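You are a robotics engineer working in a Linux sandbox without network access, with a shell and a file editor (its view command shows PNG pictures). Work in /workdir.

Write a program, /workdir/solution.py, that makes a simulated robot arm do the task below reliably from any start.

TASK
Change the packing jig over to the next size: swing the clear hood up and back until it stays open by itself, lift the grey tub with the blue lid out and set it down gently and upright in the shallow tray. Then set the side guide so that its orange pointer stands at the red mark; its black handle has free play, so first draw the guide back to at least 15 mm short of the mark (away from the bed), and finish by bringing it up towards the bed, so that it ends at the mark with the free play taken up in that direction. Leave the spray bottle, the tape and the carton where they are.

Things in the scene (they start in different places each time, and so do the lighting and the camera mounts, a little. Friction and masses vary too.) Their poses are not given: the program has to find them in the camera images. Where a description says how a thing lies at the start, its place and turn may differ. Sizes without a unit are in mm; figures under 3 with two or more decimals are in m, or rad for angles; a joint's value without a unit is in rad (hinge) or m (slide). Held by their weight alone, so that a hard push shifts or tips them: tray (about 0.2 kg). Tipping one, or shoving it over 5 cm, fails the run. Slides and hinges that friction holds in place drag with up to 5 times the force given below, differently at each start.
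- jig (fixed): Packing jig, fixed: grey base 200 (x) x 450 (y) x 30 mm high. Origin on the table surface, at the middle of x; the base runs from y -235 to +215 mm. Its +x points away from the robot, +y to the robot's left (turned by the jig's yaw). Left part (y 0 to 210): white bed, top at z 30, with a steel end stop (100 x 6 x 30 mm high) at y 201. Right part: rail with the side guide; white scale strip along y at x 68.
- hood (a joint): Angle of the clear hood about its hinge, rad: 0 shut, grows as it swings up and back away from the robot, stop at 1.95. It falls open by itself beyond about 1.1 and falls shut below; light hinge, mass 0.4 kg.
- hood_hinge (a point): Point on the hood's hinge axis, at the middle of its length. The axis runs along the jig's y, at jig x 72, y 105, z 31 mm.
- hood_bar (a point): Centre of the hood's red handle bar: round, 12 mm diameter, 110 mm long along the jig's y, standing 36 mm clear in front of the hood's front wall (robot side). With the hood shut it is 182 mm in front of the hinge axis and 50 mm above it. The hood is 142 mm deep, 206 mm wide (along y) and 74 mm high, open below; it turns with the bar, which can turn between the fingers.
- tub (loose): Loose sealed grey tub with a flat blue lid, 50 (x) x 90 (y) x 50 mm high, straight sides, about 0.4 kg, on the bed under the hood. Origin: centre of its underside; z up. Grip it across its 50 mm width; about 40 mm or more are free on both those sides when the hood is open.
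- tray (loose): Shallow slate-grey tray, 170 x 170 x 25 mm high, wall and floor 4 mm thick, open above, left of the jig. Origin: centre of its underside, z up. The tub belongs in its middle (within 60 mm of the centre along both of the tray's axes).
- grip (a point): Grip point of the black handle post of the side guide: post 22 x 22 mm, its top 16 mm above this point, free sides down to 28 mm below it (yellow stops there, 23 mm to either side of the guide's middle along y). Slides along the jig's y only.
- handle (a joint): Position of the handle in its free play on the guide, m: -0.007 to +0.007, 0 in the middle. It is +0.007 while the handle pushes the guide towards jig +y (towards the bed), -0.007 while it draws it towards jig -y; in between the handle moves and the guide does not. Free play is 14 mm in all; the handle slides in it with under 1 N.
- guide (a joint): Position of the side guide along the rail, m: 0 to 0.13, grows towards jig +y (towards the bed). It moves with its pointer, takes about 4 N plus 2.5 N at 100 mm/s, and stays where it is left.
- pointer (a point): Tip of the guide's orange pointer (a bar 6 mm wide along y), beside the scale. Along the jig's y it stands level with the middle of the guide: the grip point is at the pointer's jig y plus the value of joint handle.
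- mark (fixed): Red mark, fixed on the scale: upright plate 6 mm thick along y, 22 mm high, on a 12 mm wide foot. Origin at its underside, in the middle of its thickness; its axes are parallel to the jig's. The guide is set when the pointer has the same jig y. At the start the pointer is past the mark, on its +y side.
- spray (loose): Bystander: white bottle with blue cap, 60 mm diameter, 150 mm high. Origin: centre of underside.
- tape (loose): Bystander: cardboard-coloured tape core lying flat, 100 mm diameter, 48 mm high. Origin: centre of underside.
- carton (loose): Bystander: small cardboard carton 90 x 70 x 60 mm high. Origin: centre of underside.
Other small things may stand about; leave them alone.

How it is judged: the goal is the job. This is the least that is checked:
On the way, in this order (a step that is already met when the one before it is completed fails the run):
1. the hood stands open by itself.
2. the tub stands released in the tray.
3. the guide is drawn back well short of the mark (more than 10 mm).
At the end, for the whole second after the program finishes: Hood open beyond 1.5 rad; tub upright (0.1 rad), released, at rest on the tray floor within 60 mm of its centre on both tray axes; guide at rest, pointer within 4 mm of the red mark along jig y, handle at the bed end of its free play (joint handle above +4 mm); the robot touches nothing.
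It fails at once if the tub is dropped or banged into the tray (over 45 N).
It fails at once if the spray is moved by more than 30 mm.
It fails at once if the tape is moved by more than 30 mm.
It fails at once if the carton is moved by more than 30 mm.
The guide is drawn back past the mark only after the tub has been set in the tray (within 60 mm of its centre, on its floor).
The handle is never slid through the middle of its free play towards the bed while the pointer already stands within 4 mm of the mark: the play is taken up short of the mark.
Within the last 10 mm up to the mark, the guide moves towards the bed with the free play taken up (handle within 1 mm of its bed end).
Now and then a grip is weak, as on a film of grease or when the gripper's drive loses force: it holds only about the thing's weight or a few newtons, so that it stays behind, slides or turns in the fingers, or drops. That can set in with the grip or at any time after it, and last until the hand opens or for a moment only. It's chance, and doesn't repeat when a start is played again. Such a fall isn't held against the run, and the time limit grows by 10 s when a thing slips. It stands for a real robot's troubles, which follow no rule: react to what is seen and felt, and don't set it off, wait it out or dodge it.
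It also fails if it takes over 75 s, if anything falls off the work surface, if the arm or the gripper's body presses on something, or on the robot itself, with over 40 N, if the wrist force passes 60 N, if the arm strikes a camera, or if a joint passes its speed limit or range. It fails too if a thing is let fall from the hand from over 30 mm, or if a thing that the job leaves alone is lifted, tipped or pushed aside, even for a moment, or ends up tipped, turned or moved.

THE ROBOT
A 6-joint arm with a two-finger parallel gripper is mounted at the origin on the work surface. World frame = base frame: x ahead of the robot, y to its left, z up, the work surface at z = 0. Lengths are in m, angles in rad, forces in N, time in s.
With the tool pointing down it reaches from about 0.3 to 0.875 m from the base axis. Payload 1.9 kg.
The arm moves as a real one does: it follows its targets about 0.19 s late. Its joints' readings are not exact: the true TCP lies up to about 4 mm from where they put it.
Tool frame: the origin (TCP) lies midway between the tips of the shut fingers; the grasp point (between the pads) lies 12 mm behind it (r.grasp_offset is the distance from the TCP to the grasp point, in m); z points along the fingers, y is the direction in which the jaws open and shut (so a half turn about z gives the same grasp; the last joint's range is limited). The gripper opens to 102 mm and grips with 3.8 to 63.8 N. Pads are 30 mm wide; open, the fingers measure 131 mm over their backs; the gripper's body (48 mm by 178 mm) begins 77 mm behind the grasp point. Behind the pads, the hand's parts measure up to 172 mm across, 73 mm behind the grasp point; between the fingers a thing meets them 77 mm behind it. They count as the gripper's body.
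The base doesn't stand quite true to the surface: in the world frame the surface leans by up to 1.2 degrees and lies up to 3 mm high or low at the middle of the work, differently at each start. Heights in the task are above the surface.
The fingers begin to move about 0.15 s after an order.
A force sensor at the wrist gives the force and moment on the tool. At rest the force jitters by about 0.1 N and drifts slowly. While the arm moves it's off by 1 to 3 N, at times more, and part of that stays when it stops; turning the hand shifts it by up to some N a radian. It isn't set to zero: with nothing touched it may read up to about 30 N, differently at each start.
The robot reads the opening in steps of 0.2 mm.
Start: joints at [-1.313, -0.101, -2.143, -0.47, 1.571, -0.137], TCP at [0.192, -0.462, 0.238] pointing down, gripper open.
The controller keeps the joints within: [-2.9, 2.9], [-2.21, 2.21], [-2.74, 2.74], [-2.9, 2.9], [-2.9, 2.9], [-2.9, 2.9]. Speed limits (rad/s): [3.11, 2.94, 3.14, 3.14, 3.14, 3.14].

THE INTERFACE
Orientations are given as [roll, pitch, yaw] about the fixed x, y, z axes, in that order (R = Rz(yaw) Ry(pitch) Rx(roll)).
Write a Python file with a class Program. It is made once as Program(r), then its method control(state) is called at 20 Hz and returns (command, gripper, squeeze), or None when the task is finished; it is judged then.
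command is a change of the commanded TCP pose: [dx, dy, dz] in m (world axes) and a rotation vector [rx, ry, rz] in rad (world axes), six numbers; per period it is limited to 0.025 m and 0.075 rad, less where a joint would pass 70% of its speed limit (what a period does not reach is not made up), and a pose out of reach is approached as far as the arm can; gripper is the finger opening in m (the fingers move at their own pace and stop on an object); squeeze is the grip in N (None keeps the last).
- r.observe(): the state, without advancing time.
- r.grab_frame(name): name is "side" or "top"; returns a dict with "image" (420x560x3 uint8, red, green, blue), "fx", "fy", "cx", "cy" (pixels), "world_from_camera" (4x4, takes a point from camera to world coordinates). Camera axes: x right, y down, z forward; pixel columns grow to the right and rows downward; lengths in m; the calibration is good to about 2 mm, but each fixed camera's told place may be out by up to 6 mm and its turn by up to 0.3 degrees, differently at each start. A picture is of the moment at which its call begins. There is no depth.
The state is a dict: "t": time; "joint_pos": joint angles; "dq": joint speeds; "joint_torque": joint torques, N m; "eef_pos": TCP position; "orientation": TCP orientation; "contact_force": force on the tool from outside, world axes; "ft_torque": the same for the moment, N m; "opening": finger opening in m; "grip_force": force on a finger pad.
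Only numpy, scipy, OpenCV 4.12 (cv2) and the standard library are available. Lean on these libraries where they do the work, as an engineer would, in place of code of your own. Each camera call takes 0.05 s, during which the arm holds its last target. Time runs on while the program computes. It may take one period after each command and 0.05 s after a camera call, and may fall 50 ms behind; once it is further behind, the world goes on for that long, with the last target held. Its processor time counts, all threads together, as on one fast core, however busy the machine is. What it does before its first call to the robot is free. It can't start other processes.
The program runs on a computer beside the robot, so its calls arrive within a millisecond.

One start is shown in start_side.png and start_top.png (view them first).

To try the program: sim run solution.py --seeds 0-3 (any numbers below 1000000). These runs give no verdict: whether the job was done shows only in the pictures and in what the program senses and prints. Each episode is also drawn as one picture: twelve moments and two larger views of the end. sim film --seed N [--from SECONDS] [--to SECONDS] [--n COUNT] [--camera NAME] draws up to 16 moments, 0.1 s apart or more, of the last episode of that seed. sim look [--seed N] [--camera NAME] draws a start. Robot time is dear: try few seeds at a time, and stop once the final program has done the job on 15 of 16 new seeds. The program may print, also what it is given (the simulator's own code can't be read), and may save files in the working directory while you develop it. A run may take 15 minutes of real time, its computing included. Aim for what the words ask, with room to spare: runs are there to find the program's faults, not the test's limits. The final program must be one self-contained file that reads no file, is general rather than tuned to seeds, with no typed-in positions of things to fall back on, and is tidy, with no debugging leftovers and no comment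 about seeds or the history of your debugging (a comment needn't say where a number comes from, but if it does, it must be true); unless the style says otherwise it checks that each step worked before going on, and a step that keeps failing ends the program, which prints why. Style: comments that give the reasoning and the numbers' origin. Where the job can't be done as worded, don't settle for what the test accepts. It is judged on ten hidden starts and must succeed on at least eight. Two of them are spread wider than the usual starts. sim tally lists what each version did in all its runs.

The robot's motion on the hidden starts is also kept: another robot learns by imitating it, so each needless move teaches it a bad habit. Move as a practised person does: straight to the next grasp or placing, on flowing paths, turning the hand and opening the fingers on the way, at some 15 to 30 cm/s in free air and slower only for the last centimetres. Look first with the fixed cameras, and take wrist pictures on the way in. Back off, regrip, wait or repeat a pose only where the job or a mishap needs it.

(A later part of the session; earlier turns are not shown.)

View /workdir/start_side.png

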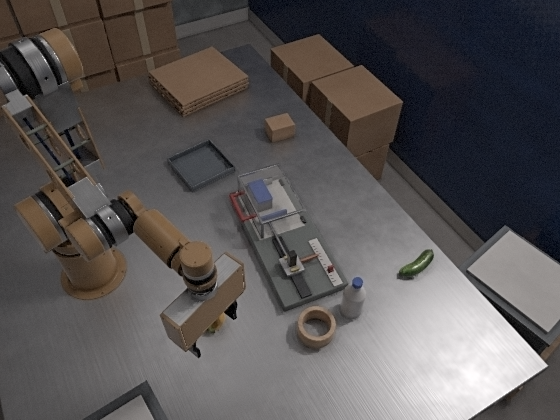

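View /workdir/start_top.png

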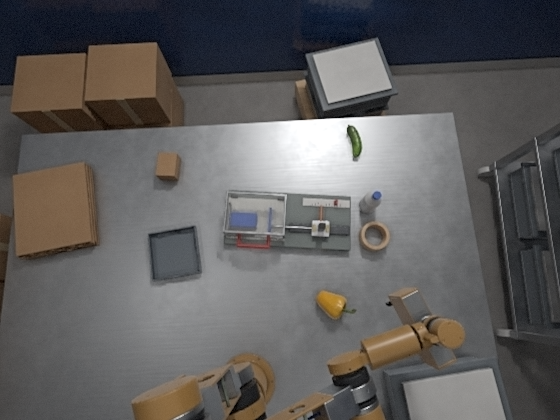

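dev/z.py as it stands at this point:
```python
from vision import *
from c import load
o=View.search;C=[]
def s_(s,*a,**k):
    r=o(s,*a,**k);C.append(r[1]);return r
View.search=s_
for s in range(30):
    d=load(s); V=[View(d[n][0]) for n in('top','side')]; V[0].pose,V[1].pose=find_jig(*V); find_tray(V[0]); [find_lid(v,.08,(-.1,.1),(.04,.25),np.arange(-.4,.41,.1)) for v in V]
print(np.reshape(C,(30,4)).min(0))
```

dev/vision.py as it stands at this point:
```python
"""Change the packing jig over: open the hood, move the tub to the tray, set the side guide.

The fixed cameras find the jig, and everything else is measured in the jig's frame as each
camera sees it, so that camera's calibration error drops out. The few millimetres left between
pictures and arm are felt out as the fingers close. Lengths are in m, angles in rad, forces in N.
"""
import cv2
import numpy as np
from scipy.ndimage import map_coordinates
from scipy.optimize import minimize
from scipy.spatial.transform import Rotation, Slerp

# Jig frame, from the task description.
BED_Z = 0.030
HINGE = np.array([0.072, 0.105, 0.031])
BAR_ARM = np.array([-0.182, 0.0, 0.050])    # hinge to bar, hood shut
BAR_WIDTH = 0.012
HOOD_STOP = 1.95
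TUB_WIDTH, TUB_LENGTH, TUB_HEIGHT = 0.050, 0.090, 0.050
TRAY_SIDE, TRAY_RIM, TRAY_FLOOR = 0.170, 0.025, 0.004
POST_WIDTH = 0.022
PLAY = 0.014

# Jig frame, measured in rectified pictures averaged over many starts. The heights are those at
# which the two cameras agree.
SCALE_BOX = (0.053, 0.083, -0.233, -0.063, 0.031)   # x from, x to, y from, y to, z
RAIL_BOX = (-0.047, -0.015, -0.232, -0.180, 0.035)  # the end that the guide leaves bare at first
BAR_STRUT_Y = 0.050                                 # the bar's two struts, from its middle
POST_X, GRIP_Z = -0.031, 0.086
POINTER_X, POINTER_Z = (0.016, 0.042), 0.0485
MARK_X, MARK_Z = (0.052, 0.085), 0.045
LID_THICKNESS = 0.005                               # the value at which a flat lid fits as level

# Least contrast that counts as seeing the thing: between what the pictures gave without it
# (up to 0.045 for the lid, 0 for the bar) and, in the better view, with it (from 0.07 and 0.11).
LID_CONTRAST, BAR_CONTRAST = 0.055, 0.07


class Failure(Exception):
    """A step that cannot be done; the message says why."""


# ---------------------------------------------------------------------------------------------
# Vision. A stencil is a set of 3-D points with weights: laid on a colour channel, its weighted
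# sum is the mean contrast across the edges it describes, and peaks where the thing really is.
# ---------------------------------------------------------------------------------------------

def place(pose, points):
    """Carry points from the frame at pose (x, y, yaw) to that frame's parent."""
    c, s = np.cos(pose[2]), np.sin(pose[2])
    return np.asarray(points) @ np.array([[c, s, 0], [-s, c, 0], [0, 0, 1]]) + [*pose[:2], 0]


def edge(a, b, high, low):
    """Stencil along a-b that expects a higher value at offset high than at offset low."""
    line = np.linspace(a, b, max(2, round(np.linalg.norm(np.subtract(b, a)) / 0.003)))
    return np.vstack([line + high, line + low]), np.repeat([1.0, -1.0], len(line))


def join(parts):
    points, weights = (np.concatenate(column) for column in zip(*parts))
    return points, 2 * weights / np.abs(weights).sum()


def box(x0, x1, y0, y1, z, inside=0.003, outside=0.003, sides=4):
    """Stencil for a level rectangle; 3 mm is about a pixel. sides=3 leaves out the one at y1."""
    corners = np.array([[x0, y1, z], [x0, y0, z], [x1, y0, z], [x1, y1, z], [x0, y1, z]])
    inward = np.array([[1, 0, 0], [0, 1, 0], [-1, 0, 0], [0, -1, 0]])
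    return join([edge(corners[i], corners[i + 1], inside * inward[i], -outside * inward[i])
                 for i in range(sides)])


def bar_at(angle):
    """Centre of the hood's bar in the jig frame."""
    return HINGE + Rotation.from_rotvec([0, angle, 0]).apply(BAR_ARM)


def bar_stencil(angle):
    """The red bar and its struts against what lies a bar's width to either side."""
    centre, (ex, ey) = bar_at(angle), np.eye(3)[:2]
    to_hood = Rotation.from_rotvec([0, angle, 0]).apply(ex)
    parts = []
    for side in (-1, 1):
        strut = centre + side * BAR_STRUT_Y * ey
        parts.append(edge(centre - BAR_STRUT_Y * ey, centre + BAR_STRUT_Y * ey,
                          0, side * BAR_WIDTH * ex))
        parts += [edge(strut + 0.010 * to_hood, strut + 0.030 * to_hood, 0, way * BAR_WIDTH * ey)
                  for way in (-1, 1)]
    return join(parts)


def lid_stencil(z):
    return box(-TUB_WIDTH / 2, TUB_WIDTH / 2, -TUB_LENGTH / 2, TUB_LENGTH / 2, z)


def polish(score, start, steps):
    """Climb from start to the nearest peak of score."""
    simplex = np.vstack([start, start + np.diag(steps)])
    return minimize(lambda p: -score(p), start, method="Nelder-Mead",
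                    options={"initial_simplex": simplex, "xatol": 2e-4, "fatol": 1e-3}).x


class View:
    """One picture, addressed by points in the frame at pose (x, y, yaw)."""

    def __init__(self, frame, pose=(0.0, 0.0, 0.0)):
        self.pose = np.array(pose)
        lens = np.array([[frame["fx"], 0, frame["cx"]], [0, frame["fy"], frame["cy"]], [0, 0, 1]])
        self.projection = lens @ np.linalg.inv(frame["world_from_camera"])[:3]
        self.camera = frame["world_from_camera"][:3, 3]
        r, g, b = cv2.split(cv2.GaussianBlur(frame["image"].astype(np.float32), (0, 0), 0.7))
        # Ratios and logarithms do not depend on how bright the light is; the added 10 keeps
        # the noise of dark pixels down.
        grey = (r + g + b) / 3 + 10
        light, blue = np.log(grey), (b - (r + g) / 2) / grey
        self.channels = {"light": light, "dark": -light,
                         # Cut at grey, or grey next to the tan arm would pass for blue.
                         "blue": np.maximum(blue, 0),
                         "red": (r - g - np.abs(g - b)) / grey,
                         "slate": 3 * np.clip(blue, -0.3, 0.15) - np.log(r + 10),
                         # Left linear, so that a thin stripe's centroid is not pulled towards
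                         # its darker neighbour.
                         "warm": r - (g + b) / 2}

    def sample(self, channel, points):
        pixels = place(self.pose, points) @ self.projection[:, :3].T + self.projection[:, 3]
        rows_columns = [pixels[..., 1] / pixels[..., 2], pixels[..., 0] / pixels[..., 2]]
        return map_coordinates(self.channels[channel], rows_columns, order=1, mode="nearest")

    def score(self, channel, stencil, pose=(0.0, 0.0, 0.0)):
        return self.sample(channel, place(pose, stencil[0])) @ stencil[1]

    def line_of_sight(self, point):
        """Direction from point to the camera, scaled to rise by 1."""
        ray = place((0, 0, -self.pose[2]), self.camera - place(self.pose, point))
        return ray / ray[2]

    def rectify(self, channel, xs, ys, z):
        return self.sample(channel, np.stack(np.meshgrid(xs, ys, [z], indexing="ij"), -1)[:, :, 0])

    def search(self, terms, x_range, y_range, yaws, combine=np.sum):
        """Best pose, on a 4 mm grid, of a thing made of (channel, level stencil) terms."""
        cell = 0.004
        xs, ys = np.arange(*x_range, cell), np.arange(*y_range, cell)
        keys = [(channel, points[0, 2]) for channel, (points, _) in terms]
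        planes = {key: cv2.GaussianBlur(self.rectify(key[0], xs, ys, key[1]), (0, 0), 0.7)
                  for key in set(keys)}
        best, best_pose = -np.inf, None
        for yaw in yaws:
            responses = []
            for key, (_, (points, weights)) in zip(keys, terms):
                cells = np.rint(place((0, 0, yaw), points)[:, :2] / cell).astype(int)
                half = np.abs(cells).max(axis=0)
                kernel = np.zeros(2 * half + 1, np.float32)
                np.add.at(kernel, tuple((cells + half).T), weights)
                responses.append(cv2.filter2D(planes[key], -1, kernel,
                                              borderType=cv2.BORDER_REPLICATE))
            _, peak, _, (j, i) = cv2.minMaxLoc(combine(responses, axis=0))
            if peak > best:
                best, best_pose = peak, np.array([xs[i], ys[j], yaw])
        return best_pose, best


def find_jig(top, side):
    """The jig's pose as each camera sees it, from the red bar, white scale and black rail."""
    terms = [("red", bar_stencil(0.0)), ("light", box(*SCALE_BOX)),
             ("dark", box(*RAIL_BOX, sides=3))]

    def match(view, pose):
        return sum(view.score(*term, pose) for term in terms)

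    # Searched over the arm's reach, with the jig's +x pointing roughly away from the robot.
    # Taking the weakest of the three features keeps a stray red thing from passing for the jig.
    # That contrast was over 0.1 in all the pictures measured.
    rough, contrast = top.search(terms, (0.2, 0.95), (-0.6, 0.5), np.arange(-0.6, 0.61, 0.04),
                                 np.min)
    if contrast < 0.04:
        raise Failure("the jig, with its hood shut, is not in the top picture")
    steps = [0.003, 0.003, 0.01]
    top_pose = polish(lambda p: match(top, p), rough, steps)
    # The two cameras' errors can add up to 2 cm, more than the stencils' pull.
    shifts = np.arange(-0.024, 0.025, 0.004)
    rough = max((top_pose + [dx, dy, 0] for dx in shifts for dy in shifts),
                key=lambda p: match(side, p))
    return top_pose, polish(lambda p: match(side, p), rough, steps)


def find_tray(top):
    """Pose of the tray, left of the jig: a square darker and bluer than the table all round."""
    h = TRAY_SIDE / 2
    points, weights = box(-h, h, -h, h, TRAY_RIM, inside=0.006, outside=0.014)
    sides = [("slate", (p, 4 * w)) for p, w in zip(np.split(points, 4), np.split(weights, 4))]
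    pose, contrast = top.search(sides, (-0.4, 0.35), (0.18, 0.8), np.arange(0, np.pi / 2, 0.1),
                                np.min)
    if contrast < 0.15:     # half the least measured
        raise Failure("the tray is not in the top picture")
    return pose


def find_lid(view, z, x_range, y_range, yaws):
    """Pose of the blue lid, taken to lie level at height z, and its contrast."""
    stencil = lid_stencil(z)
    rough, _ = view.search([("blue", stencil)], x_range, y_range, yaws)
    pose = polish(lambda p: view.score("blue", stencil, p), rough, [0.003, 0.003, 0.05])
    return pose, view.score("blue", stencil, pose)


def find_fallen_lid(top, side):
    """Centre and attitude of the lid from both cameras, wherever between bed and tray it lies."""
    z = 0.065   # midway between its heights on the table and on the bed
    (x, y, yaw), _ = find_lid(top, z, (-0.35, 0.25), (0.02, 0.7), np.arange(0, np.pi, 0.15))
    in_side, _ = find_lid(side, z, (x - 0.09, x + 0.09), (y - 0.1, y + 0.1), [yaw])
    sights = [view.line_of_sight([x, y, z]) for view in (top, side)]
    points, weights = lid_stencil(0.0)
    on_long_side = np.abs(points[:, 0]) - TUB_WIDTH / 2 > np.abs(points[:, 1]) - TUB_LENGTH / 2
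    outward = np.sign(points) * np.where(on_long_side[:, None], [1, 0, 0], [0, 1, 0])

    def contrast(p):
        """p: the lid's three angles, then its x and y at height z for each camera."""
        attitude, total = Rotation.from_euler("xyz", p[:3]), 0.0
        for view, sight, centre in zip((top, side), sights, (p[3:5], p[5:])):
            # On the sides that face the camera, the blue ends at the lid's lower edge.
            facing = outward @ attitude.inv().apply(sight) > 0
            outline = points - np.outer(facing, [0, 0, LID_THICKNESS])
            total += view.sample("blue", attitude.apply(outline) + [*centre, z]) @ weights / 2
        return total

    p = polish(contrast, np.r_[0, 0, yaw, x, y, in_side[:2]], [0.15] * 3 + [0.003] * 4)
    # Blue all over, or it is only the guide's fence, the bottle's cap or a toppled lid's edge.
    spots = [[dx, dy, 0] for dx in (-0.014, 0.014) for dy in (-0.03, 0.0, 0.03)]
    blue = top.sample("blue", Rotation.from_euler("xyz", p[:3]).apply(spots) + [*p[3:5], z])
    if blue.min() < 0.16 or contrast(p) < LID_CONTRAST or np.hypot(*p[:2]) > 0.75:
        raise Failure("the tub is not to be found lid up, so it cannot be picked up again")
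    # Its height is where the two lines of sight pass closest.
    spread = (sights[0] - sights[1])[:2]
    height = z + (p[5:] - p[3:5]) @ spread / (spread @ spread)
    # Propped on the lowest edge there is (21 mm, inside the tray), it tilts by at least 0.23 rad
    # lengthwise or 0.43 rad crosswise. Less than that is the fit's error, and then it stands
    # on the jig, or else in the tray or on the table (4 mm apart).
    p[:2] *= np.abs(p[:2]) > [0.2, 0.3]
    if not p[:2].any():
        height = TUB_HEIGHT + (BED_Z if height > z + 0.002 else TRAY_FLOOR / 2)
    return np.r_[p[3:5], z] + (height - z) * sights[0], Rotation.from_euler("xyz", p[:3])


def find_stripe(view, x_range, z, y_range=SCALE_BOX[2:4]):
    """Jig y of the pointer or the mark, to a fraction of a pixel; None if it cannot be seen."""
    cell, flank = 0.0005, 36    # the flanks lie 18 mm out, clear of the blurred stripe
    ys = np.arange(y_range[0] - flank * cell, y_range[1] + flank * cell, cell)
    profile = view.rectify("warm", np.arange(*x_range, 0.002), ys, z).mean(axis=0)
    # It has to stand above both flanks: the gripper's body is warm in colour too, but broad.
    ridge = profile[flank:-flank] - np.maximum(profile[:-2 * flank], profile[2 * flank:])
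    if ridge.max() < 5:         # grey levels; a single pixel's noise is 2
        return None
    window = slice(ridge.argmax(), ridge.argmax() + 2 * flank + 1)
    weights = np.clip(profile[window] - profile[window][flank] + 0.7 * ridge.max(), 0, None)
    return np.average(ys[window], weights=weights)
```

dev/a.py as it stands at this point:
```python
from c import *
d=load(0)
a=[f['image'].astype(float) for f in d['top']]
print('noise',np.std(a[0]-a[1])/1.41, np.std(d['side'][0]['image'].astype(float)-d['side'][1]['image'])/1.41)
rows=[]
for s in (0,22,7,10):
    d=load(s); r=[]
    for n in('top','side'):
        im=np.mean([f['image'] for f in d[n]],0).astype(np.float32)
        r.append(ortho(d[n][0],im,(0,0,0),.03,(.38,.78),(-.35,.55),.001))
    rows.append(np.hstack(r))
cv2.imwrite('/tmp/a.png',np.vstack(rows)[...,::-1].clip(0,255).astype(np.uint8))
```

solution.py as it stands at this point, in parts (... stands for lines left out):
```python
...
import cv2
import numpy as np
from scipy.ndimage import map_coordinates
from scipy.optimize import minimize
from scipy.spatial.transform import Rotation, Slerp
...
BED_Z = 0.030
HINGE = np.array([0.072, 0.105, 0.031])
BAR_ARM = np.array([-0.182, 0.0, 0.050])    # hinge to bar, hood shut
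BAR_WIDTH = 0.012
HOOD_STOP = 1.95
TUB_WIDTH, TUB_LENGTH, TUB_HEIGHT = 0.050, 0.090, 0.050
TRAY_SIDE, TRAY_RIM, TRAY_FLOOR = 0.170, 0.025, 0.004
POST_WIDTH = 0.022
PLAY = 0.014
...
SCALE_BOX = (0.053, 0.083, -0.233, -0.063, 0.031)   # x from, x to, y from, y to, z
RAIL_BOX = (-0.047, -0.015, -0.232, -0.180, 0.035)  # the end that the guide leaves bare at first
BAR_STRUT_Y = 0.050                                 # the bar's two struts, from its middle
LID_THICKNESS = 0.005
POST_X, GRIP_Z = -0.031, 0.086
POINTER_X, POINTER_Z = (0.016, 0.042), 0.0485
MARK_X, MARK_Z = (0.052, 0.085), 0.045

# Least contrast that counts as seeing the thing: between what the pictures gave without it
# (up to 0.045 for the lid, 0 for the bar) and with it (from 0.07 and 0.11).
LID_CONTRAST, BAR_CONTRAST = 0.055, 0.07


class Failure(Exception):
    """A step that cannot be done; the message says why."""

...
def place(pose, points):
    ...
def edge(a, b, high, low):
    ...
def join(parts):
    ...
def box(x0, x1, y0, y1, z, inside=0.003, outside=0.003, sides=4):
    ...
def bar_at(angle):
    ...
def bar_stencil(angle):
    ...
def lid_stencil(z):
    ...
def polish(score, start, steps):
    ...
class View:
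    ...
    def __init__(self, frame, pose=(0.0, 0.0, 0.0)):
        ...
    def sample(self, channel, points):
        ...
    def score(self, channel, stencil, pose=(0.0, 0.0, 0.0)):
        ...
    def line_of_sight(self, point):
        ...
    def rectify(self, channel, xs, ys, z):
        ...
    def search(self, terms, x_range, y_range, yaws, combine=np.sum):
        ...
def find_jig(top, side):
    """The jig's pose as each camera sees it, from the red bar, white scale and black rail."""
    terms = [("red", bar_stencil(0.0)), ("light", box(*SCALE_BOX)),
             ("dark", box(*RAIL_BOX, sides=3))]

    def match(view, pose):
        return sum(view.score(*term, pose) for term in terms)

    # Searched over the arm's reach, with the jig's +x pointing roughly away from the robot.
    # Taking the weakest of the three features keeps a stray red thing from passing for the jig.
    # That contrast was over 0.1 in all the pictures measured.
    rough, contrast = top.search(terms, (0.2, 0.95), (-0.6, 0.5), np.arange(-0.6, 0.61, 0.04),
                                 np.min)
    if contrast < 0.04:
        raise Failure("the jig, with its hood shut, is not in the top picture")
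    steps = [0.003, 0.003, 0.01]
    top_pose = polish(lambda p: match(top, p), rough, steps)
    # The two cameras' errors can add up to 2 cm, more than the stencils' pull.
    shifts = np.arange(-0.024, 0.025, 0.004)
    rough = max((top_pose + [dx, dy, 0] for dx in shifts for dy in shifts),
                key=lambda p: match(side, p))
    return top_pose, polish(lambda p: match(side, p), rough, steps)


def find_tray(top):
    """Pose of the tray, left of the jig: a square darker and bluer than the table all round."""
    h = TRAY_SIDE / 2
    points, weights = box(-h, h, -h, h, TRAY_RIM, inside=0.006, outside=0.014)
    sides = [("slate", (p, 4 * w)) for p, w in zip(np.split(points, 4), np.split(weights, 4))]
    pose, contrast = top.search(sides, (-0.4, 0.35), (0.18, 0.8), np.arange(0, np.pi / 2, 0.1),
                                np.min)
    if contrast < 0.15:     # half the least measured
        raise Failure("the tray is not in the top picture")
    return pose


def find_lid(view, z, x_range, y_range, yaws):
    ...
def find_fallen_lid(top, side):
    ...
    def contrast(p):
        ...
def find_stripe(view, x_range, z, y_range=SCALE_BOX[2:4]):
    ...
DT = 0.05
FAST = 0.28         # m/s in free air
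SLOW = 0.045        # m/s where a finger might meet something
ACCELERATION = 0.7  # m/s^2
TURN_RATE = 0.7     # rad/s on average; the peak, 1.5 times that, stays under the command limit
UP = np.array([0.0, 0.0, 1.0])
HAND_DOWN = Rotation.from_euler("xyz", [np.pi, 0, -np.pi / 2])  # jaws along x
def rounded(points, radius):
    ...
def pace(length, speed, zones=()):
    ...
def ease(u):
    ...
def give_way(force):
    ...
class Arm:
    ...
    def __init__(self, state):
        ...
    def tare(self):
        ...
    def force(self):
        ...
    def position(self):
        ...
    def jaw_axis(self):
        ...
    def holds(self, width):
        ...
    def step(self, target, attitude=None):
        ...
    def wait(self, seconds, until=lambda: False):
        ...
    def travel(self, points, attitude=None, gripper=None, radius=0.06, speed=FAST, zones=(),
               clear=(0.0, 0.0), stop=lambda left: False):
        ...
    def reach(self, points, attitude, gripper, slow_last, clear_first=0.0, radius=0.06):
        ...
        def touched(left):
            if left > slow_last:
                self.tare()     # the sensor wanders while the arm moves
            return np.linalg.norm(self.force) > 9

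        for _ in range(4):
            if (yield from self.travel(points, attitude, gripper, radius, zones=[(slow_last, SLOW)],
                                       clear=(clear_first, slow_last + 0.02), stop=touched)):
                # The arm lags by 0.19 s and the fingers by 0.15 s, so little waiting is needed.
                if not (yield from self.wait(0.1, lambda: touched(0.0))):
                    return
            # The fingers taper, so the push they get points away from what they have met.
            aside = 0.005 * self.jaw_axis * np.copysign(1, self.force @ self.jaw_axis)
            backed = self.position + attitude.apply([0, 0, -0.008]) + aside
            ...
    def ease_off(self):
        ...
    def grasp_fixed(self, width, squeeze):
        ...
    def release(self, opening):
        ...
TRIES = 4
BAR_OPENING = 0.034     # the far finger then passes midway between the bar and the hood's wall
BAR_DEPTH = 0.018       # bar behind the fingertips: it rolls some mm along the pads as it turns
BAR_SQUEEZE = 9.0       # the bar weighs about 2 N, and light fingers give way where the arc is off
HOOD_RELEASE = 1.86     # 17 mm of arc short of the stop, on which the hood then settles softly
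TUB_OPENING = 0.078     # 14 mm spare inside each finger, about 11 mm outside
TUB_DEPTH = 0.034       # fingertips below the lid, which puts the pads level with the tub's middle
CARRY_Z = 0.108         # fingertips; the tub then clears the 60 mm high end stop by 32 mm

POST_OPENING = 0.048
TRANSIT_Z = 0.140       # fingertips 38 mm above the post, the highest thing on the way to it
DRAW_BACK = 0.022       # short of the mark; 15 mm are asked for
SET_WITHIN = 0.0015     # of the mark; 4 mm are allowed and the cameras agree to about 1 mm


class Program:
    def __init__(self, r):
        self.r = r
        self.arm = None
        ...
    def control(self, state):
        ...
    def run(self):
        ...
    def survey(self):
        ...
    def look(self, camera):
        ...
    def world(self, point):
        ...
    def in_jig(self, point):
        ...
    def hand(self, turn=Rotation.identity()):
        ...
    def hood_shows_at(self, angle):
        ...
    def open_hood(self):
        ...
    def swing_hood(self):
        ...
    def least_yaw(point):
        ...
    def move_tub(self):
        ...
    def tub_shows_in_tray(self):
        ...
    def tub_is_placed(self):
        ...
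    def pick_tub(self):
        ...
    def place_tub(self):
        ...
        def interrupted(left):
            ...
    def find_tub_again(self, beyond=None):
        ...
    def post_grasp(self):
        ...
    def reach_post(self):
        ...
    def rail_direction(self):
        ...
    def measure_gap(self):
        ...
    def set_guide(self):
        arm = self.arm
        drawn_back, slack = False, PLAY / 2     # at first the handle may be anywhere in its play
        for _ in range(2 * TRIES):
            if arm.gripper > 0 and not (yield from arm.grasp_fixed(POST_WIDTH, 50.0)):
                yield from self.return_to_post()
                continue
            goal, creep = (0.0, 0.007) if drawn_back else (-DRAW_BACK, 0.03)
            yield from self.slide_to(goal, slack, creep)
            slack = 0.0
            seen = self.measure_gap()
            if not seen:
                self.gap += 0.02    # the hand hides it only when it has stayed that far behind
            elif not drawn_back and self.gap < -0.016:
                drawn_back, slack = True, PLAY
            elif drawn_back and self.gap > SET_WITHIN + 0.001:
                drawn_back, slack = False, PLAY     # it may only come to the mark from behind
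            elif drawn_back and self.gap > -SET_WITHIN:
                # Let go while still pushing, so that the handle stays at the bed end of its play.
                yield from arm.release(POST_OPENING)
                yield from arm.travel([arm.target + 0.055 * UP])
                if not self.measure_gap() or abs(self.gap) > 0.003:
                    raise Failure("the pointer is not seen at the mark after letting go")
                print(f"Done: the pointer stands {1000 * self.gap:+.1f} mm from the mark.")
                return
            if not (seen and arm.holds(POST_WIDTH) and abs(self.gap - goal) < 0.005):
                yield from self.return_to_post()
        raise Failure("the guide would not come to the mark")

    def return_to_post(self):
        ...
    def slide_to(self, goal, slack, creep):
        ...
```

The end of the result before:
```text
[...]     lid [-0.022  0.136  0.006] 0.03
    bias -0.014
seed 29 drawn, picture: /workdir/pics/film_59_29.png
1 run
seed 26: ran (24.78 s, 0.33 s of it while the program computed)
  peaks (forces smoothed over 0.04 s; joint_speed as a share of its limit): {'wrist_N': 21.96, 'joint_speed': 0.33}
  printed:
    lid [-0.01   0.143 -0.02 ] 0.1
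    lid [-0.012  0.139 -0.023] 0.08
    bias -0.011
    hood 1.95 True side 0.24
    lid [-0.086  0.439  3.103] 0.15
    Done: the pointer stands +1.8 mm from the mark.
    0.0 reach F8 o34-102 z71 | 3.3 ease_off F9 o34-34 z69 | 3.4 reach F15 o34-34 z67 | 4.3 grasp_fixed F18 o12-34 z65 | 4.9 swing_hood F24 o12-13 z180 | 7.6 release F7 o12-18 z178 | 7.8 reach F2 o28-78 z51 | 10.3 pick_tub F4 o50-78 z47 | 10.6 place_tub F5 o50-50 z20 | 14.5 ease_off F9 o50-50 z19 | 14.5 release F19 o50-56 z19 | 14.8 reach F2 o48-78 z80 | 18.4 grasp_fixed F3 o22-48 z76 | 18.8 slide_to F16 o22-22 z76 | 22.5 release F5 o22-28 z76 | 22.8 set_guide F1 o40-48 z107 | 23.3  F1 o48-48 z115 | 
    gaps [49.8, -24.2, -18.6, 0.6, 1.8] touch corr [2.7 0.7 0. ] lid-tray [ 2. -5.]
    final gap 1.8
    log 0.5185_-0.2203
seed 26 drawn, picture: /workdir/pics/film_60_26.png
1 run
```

```bash
cd /workdir; cat >> dev/inj2.py <<'E'
    def control(s,st):
        o=super().control(st); r=s.L['rows'][-1]
        if st['t']>3.2: print('%.2f'%st['t'],r['ph'].split('/')[-1],(1e3*r['eef_pos'][::2]).round(1),(1e3*(r['target']-r['eef_pos'])[::2]).round(1),(r['contact_force']-r['zero']).round(),round(r['opening']*1e3))
        return o if st['t']<6 else None
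E
(cat dev/vision.py dev/motion.py dev/log.py dev/inj2.py) > dev/try_inj.py; sim run dev/try_inj.py --seeds 29
```

```text
seed 29: stopped at 5.27 s: the force at the wrist passed 60 N (5.27 s, 0.31 s of it while the program computed)
  peaks (forces smoothed over 0.04 s; joint_speed as a share of its limit): {'wrist_N': 64.44, 'joint_speed': 0.33}
  printed:
    lid [-0.021  0.143 -0.003] 0.1
    lid [-0.022  0.136  0.006] 0.03
    bias -0.014
    3.21 reach [448.2  96. ] [  0.1 -12.2] [-1.  1.  1.] 34
    3.26 reach [448.6  93.9] [ -0.3 -12.4] [-2.  0.  0.] 34
    3.31 reach [448.8  91.6] [ -0.5 -12.4] [-1.  0.  0.] 34
    3.36 reach [448.8  89.2] [ -0.5 -12.2] [-1.  0.  0.] 34
    3.41 reach [448.8  86.7] [ -0.5 -12. ] [-2. -0. -0.] 34
    3.46 reach [448.7  84.3] [ -0.4 -11.7] [-2.  0.  0.] 34
    3.51 ease_off [449.9  83. ] [0. 0.] [-2.  1. 12.] 34
    3.56 reach [451.   81.6] [-2.   2.8] [-1.  1. 14.] 34
    3.61 reach [451.7  80.7] [-4.5  6.8] [ 5.  1. 17.] 34
    3.66 reach [451.7  80.9] [-6.5  9.8] [13. -0.  0.] 34
    3.71 reach [450.8  82. ] [-5.9  9. ] [5. 0. 0.] 34
    3.76 reach [449.4  83.9] [-4.5  7.1] [-1.  1.  0.] 34
    3.81 reach [447.6  86.1] [-2.7  4.9] [-1.  1.  0.] 34
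    3.86 reach [446.8  88.8] [-1.8  2.2] [-1.  0.  0.] 34
    3.91 reach [446.6  90.9] [-1.6  0.1] [-1.  0.  1.] 34
    3.96 reach [446.4  92. ] [-1.4 -1. ] [-1.  0.  1.] 34
    4.01 reach [446.   92.1] [-1.2 -2.9] [0. 0. 0.] 34
    4.06 reach [445.6  91.8] [-0.8 -4.8] [ 0.  1. -1.] 34
    4.11 reach [445.3  91.6] [-0.7 -6.8] [0. 0. 1.] 34
    4.16 reach [445.   90.9] [-0.5 -8.4] [0. 0. 0.] 34
    4.21 reach [445.  90.] [-0.7 -9.7] [0. 0. 0.] 34
    4.26 reach [445.   88.5] [ -0.8 -10.4] [-0.  0.  1.] 34
    4.31 reach [444.8  86.3] [ -0.7 -10.6] [0. 1. 1.] 34
    4.36 ease_off [445.3  84.8] [0. 0.] [-12.   3.  26.] 34
    4.41 reach [446.8  84.1] [-2.4  2.2] [-10.   2.  30.] 34
    4.46 reach [447.9  83.6] [-5.3  5.6] [-7.  2. 34.] 34
    4.51 reach [447.9  83.8] [-7.4  8.6] [ 6.  2. 15.] 34
    4.56 reach [446.9  84.5] [-6.5  8.3] [ 5. -0.  4.] 34
    4.61 reach [444.8  85.5] [-4.5  7.3] [1. 0. 0.] 34
    4.66 reach [442.5  87.1] [-2.1  5.7] [-1.  0. -1.] 34
    4.71 reach [441.4  89.5] [-1.1  3.3] [-0. -1. -0.] 34
    4.76 reach [441.3  91.8] [-1.  1.] [-0. -0.  0.] 34
    4.81 reach [441.3  93.1] [-1.  -0.3] [-0.  1.  1.] 34
    4.86 reach [441.1  93.5] [-0.9 -2.5] [0. 0. 0.] 34
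    4.91 reach [440.8  93.3] [-0.7 -4.5] [ 0.  0. -0.] 34
    4.96 reach [440.5  93.1] [-0.6 -6.6] [ 0.  0. -0.] 34
    5.01 reach [440.3  92.5] [-0.5 -8.2] [ 0.  0. -0.] 34
    5.06 reach [440.3  91.7] [-0.7 -9.6] [ 0.  0. -0.] 34
    5.11 reach [440.3  90.2] [ -0.9 -10.4] [ 0.  0. -0.] 34
    5.16 reach [440.1  88.1] [ -0.8 -10.5] [1. 1. 0.] 34
    5.21 reach [439.7  85.7] [ -0.6 -10.4] [0. 0. 0.] 34
    5.26 ease_off [440.5  84.6] [0. 0.] [-65.   9.  81.] 33
seed 29 drawn, picture: /workdir/pics/film_61_29.png
1 run
```

```bash
cd /workdir; cat > dev/z.py <<'E'
import pickle,glob,numpy as np
np.set_printoptions(suppress=True,precision=3,linewidth=200)
for k in sorted(glob.glob('logs/*'))[:7]:
    R=pickle.load(open(k,'rb'))['rows']
    for ph in('slide_to','swing_hood'):
        I=[i for i,r in enumerate(R) if r.get('ph','').endswith(ph)]
        if not I: continue
        F=np.array([R[i]['contact_force'] for i in I[:45]]);M=np.array([R[i]['ft_torque'] for i in I[:45]]);F-=F.mean(0);M-=M.mean(0)
        A=np.vstack([np.cross(np.eye(3),f).T for f in F]); r,res,_,_=np.linalg.lstsq(A,M.ravel(),rcond=None); print(ph,r,np.sqrt(res/M.size))
R=pickle.load(open(glob.glob('logs/0.5185*')[0],'rb'))['rows']
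for r in R[52:70]: print(round(r['t'],2),r['eef_pos'][2].round(4),r['contact_force']-R[52]['contact_force'],r['ft_torque']-R[52]['ft_torque'])
E
python3 dev/z.py
```

```text
slide_to [-0.016 -0.021 -0.196] [0.061]
swing_hood [-0.013  0.002 -0.182] [0.088]
slide_to [-0.02  -0.04  -0.198] [0.058]
swing_hood [-0.025  0.004 -0.18 ] [0.084]
slide_to [-0.018 -0.01  -0.205] [0.071]
swing_hood [-0.021  0.004 -0.185] [0.092]
slide_to [-0.017 -0.001 -0.198] [0.065]
swing_hood [-0.014  0.001 -0.187] [0.089]
slide_to [-0.011 -0.031 -0.2  ] [0.069]
swing_hood [-0.008 -0.    -0.189] [0.083]
slide_to [-0.016 -0.006 -0.202] [0.075]
swing_hood [-0.023 -0.002 -0.178] [0.08]
slide_to [-0.013 -0.024 -0.199] [0.065]
swing_hood [-0.028  0.007 -0.175] [0.088]
3.03 0.0813 [0. 0. 0.] [0. 0. 0.]
3.08 0.0798 [ 1.786 -0.736 -0.516] [-0.076 -0.299  0.008]
3.13 0.0779 [ 3.506 -0.821 -1.425] [-0.116 -0.707 -0.006]
3.18 0.0756 [ 4.9   -0.46  -2.456] [-0.1   -0.961 -0.001]
3.23 0.0733 [ 5.109 -0.395 -1.551] [-0.092 -0.967  0.024]
3.28 0.0711 [ 5.989 -0.285 -1.239] [-0.083 -0.985  0.014]
3.33 0.0689 [ 6.513 -0.433 -0.66 ] [-0.122 -1.154  0.009]
3.38 0.0671 [ 7.106 -0.352 -0.211] [-0.108 -1.313  0.015]
3.43 0.0661 [ 9.403 -1.056  0.449] [-0.178 -1.787  0.007]
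3.48 0.0662 [ 12.651  -2.664 -10.513] [-0.402 -2.258 -0.013]
3.53 0.0672 [ 12.813  -1.371 -12.9  ] [-0.236 -2.144  0.011]
3.58 0.0689 [  5.812  -0.591 -10.284] [-0.092 -0.85   0.022]
3.63 0.0709 [-2.024 -1.024 -5.81 ] [-0.221  0.504 -0.043]
3.68 0.0732 [-1.792 -0.936 -5.98 ] [-0.178  0.466 -0.033]
3.73 0.0751 [-1.219 -1.209 -6.158] [-0.185  0.47  -0.03 ]
3.78 0.0762 [-1.32  -0.836 -5.49 ] [-0.181  0.447 -0.032]
3.83 0.0765 [-1.734 -0.877 -5.554] [-0.195  0.457 -0.023]
3.88 0.0765 [-1.555 -1.185 -5.539] [-0.177  0.47  -0.031]
```

```bash
cd /workdir; python3 - <<'E'
def rep(a,b):
    global s
    assert s.count(a)==1,a
    s=s.replace(a,b)
s=open('dev/vision.py').read()
rep("That contrast was over 0.1 in all the pictures measured.","That contrast was 0.09 or more in the pictures measured.")
rep("# half the least measured","# about half the least measured")
rep("# the value at which a flat lid fits as level","# with it, a flat lid fits as level lengthwise")
open('dev/vision.py','w').write(s)
s=open('dev/motion.py').read()
rep('''            # The fingers taper, so the push they get points away from what they have met.
            aside = 0.005 * self.jaw_axis * np.copysign(1, self.force @ self.jaw_axis)
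''','''            # A tapered finger that grazes something is pushed away from it. A square landing
            # says nothing of the side; likeliest is the far finger on the hood's bar, since
            # the hood's wall turns away a hand that is too far out.
            push = self.force @ self.jaw_axis
            side = push if abs(push) > abs(self.force[2]) else self.target @ self.jaw_axis
            aside = np.copysign(0.007, side) * self.jaw_axis
''')
rep("goal, creep = (0.0, 0.007) if","goal, creep = (-SPRING_BACK, 0.007) if")
rep("SET_WITHIN = 0.0015     # of","SPRING_BACK = 0.0007    # the guide was seen to end about this far past where it was steered to\nSET_WITHIN = 0.002      # of")
rep("self.gap > SET_WITHIN + 0.001","self.gap > SET_WITHIN")
s=s.replace("SPRING_BACK","RUN_ON").replace("RUN_ON = 0.0007    #","RUN_ON = 0.0007         #")
open('dev/motion.py','w').write(s)
s=open('dev/inj2.py').read(); open('dev/inj2.py','w').write(s[:s.index('    def control')])
E
(cat dev/vision.py dev/motion.py dev/log.py dev/inj2.py) > dev/try_inj.py; sim run dev/try_inj.py --seeds 29; cat dev/vision.py dev/motion.py > solution.py; awk 'length>100' solution.py; python3 -m pyflakes solution.py
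```

```text
seed 29: ran (25.57 s, 0.33 s of it while the program computed)
  peaks (forces smoothed over 0.04 s; joint_speed as a share of its limit): {'wrist_N': 23.89, 'joint_speed': 0.33}
  printed:
    lid [-0.021  0.143 -0.003] 0.1
    lid [-0.022  0.136  0.006] 0.03
    bias -0.014
    hood 1.95 True side 0.09
    lid [-0.075  0.392  3.095] 0.12
    Done: the pointer stands +0.1 mm from the mark.
    0.0 reach F2 o34-102 z84 | 3.5 ease_off F12 o34-34 z83 | 3.6 reach F18 o34-34 z69 | 4.8 grasp_fixed F19 o12-34 z66 | 5.4 swing_hood F24 o12-14 z182 | 8.1 release F5 o12-18 z180 | 8.3 reach F1 o28-78 z51 | 10.8 pick_tub F2 o50-78 z47 | 11.2 place_tub F6 o50-50 z16 | 15.0 ease_off F19 o50-50 z16 | 15.1 release F23 o50-56 z16 | 15.3 reach F2 o48-78 z79 | 18.8 grasp_fixed F21 o22-48 z75 | 19.4 slide_to F23 o22-22 z76 | 23.3 release F9 o22-28 z76 | 23.6 set_guide F1 o40-48 z107 | 24.1  F1 o48-48 z115 | 
    gaps [74.0, -22.4, -18.0, -0.3, 0.1] touch corr [ 2.4 -0.9 -0. ] lid-tray [-7. -8.]
    final gap 0.2
    log 0.5680_-0.1003
seed 29 drawn, picture: /workdir/pics/film_62_29.png
1 run
```

```bash
cd /workdir; sed -i 's/(from 0.07 and 0.11)/(from 0.07 and 0.09)/' dev/vision.py; cat dev/vision.py dev/motion.py > solution.py; sim run solution.py --seeds 1000-1007; sim run solution.py --seeds 1008-1015
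```

```text
seed 1000: ran (24.11 s, 0.36 s of it while the program computed)
  peaks (forces smoothed over 0.04 s; joint_speed as a share of its limit): {'wrist_N': 29.38, 'joint_speed': 0.33}
  printed:
    Done: the pointer stands -0.1 mm from the mark.
seed 1001: ran (24.07 s, 0.33 s of it while the program computed)
  peaks (forces smoothed over 0.04 s; joint_speed as a share of its limit): {'wrist_N': 25.83, 'joint_speed': 0.3}
  printed:
    Done: the pointer stands -0.4 mm from the mark.
seed 1002: ran (23.76 s, 0.31 s of it while the program computed)
  peaks (forces smoothed over 0.04 s; joint_speed as a share of its limit): {'wrist_N': 27.89, 'joint_speed': 0.32}
  printed:
    Done: the pointer stands +0.1 mm from the mark.
seed 1003: ran (23.55 s, 0.35 s of it while the program computed)
  peaks (forces smoothed over 0.04 s; joint_speed as a share of its limit): {'wrist_N': 21.61, 'joint_speed': 0.33}
  printed:
    Done: the pointer stands -0.2 mm from the mark.
seed 1004: ran (23.06 s, 0.26 s of it while the program computed)
  peaks (forces smoothed over 0.04 s; joint_speed as a share of its limit): {'wrist_N': 22.86, 'joint_speed': 0.33}
  printed:
    Done: the pointer stands -0.4 mm from the mark.
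seed 1005: ran (23.03 s, 0.33 s of it while the program computed)
  peaks (forces smoothed over 0.04 s; joint_speed as a share of its limit): {'wrist_N': 23.26, 'joint_speed': 0.31}
  printed:
    Done: the pointer stands +0.5 mm from the mark.
seed 1006: ran (23.1 s, 0.3 s of it while the program computed)
  peaks (forces smoothed over 0.04 s; joint_speed as a share of its limit): {'wrist_N': 26.03, 'joint_speed': 0.32}
  printed:
    Done: the pointer stands -0.0 mm from the mark.
seed 1007: ran (23.87 s, 0.32 s of it while the program computed)
  peaks (forces smoothed over 0.04 s; joint_speed as a share of its limit): {'wrist_N': 23.4, 'joint_speed': 0.32}
  printed:
    Done: the pointer stands -0.2 mm from the mark.
seed 1000 drawn, picture: /workdir/pics/film_70_1000.png
seed 1001 drawn, picture: /workdir/pics/film_70_1001.png
seed 1002 drawn, picture: /workdir/pics/film_70_1002.png
seed 1003 drawn, picture: /workdir/pics/film_70_1003.png
seed 1004 drawn, picture: /workdir/pics/film_70_1004.png
seed 1005 drawn, picture: /workdir/pics/film_70_1005.png
seed 1006 drawn, picture: /workdir/pics/film_70_1006.png
seed 1007 drawn, picture: /workdir/pics/film_70_1007.png
8 run
seed 1008: ran (23.47 s, 0.28 s of it while the program computed)
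  peaks (forces smoothed over 0.04 s; joint_speed as a share of its limit): {'wrist_N': 23.06, 'joint_speed': 0.3}
  printed:
    Done: the pointer stands -0.2 mm from the mark.
seed 1009: ran (23.74 s, 0.34 s of it while the program computed)
  peaks (forces smoothed over 0.04 s; joint_speed as a share of its limit): {'wrist_N': 24.59, 'joint_speed': 0.32}
  printed:
    Done: the pointer stands -0.0 mm from the mark.
seed 1010: ran (23.61 s, 0.31 s of it while the program computed)
  peaks (forces smoothed over 0.04 s; joint_speed as a share of its limit): {'wrist_N': 26.09, 'joint_speed': 0.32}
  printed:
    Done: the pointer stands +0.1 mm from the mark.
seed 1011: ran (23.99 s, 0.19 s of it while the program computed)
  peaks (forces smoothed over 0.04 s; joint_speed as a share of its limit): {'wrist_N': 25.27, 'joint_speed': 0.33}
  printed:
    Done: the pointer stands -0.3 mm from the mark.
seed 1012: ran (23.22 s, 0.27 s of it while the program computed)
  peaks (forces smoothed over 0.04 s; joint_speed as a share of its limit): {'wrist_N': 22.56, 'joint_speed': 0.3}
  printed:
    Done: the pointer stands +0.1 mm from the mark.
seed 1013: ran (24.15 s, 0.25 s of it while the program computed)
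  peaks (forces smoothed over 0.04 s; joint_speed as a share of its limit): {'wrist_N': 25.4, 'joint_speed': 0.32}
  printed:
    Done: the pointer stands -0.3 mm from the mark.
seed 1014: ran (23.82 s, 0.32 s of it while the program computed)
  peaks (forces smoothed over 0.04 s; joint_speed as a share of its limit): {'wrist_N': 27.4, 'joint_speed': 0.31}
  printed:
    Done: the pointer stands -0.2 mm from the mark.
seed 1015: ran (28.76 s, 0.26 s of it while the program computed)
  peaks (forces smoothed over 0.04 s; joint_speed as a share of its limit): {'wrist_N': 26.35, 'joint_speed': 0.33}
  printed:
    The tub has slipped from the fingers; looking for it.
    Done: the pointer stands +0.0 mm from the mark.
seed 1008 drawn, picture: /workdir/pics/film_78_1008.png
seed 1009 drawn, picture: /workdir/pics/film_78_1009.png
seed 1010 drawn, picture: /workdir/pics/film_78_1010.png
seed 1011 drawn, picture: /workdir/pics/film_78_1011.png
seed 1012 drawn, picture: /workdir/pics/film_78_1012.png
seed 1013 drawn, picture: /workdir/pics/film_78_1013.png
seed 1014 drawn, picture: /workdir/pics/film_78_1014.png
seed 1015 drawn, picture: /workdir/pics/film_78_1015.png
8 run
```

```bash
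cd /workdir; python3 - <<'E'
import cv2,glob,numpy as np
o=[]
for s in range(1000,1016):
    a=cv2.imread(glob.glob(f'pics/film_*_{s}.png')[0])[675:]
    t=np.hstack([a[100:350,100:460],a[90:340,760:1060]]); cv2.putText(t,str(s),(4,18),0,.6,(0,255,255),2); o.append(t)
o+= [o[0]*0]*2
cv2.imwrite('/tmp/a.png',np.vstack([np.hstack(o[i:i+3]) for i in range(0,18,3)]))
E
sim tally
```

View /tmp/a.png

View /workdir/pics/film_78_1015.png

```text
versions 1-2: 30 runs
version 3, dev/try.py: 1 runs, on seeds 0; peak wrist force 48 N, highest fall 0 mm, largest shift of a thing to be left alone 0 mm
version 4, dev/try.py: 3 runs, on seeds 0-2; peak wrist force 24 N, highest fall 0 mm, largest shift of a thing to be left alone 0 mm
version 5, dev/try_inj.py: 3 runs, on seeds 0-2; peak wrist force 24 N, highest fall 68 mm, largest shift of a thing to be left alone 0 mm
version 6, dev/try_inj.py: 3 runs, on seeds 0-2; peak wrist force 47 N, highest fall 52 mm, largest shift of a thing to be left alone 0 mm
version 7, dev/try.py: 8 runs, on seeds 3-10; peak wrist force 29 N, highest fall 0 mm, largest shift of a thing to be left alone 0 mm
version 8, dev/try_inj.py: 3 runs, on seeds 0-2; peak wrist force 61 N, highest fall 28 mm, largest shift of a thing to be left alone 0 mm
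version 9, dev/try_inj.py: 3 runs, on seeds 0-2; peak wrist force 24 N, highest fall 56 mm, largest shift of a thing to be left alone 0 mm
version 10, dev/try_inj.py: 3 runs, on seeds 0-2; peak wrist force 62 N, highest fall 50 mm, largest shift of a thing to be left alone 0 mm
version 11, dev/try_inj.py: 3 runs, on seeds 22,26,29; peak wrist force 64 N, highest fall 0 mm, largest shift of a thing to be left alone 0 mm
version 12, dev/try_inj.py: 1 runs, on seeds 29; peak wrist force 64 N, highest fall 0 mm, largest shift of a thing to be left alone 0 mm
version 13, dev/try_inj.py: 1 runs, on seeds 29; peak wrist force 24 N, highest fall 0 mm, largest shift of a thing to be left alone 0 mm
version 14, solution.py as it stands: 16 runs, on seeds 1000-1015; peak wrist force 29 N, highest fall 1 mm, largest shift of a thing to be left alone 0 mm
```

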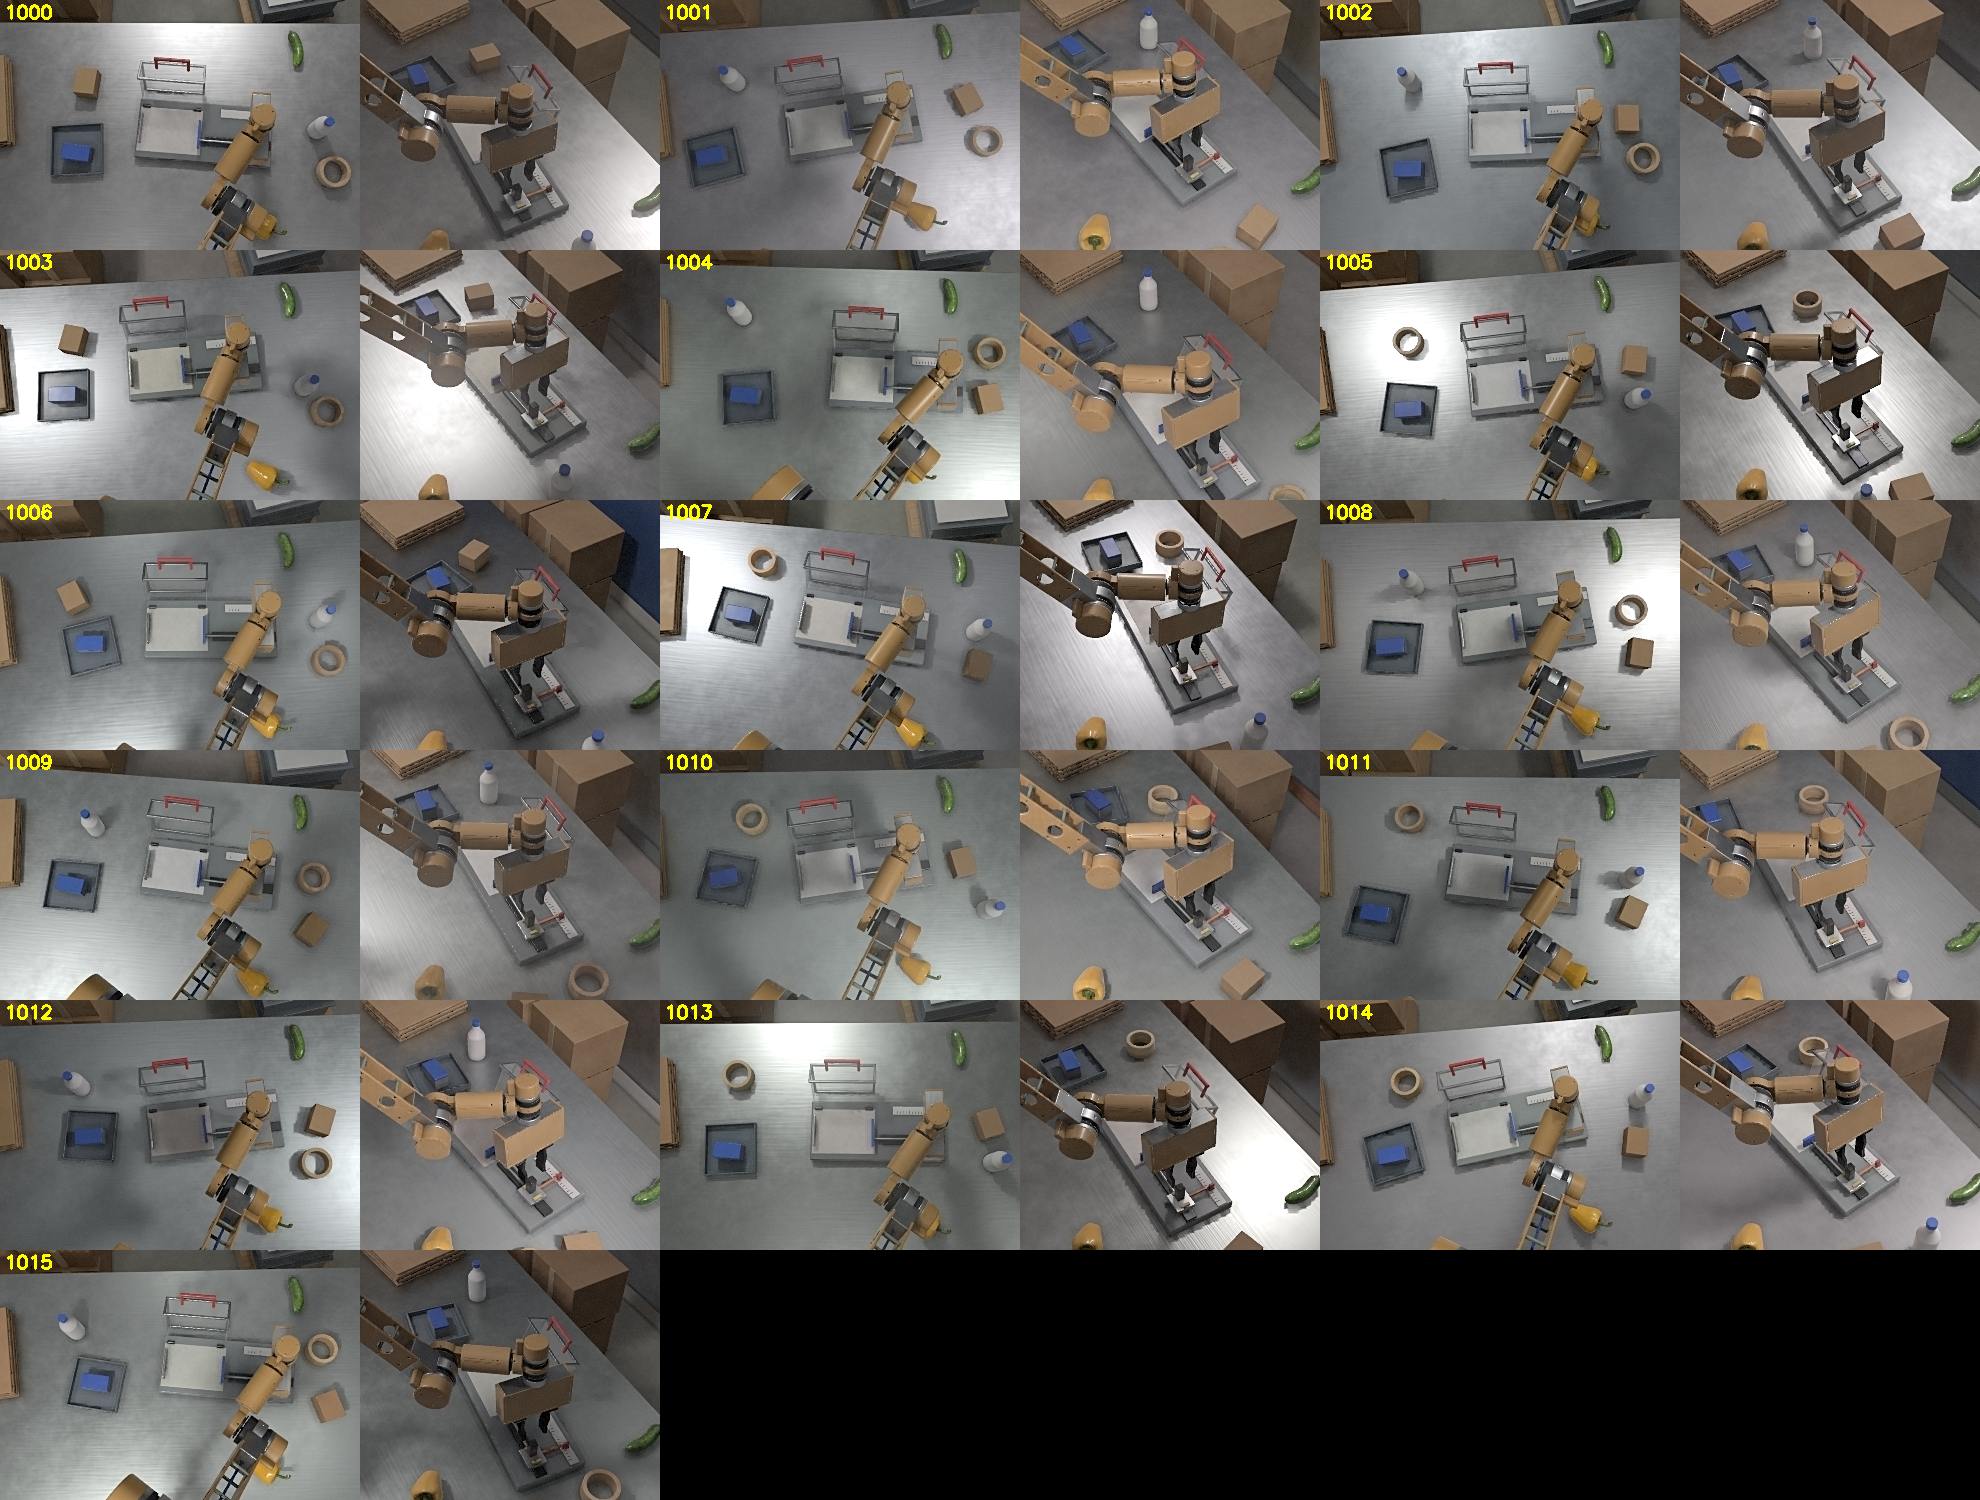

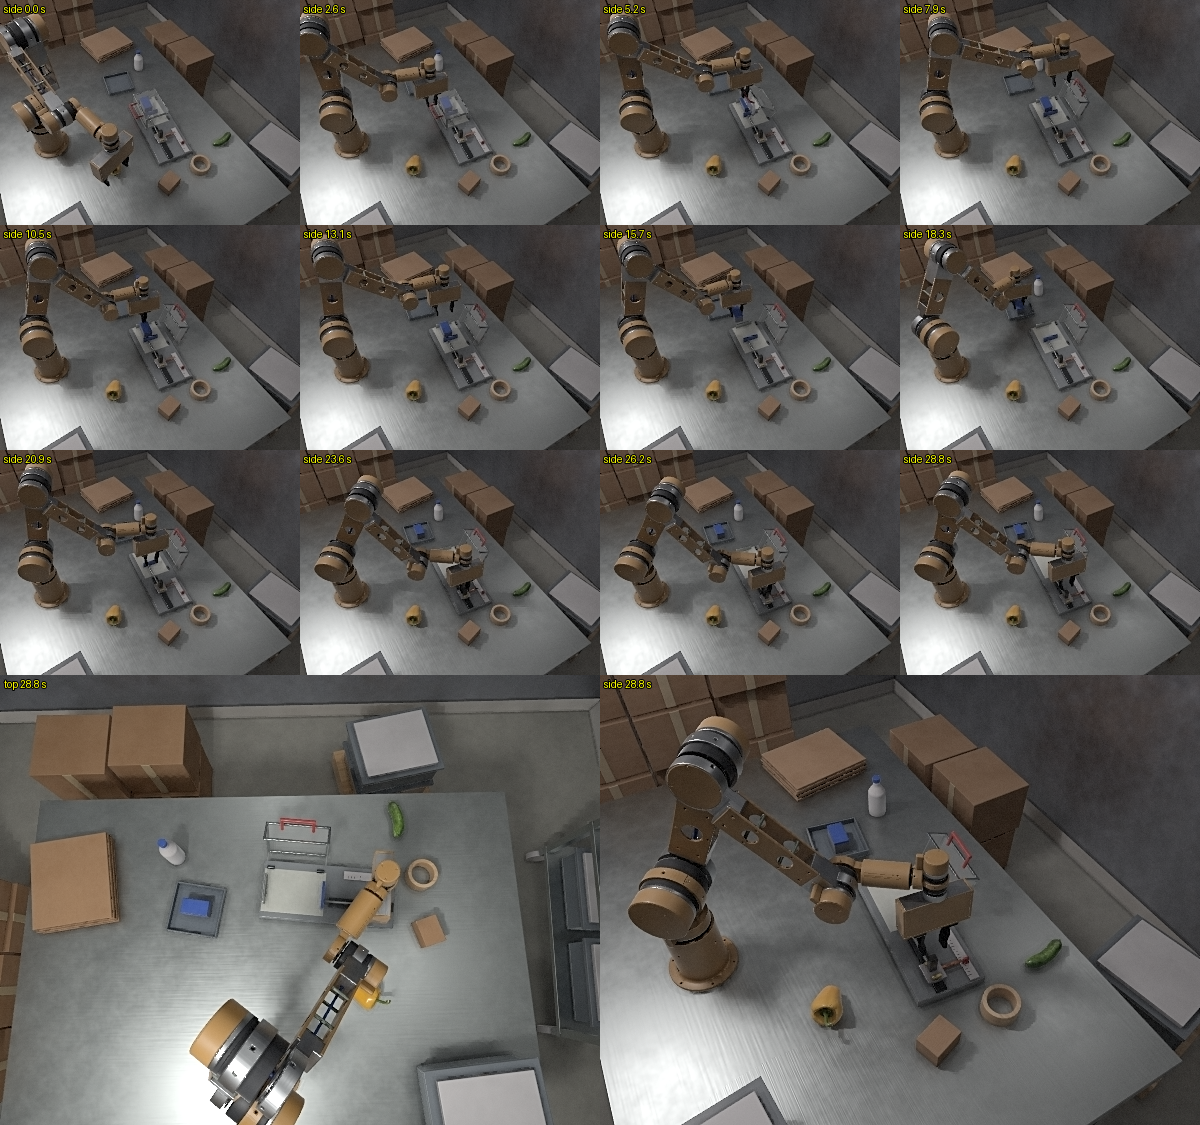

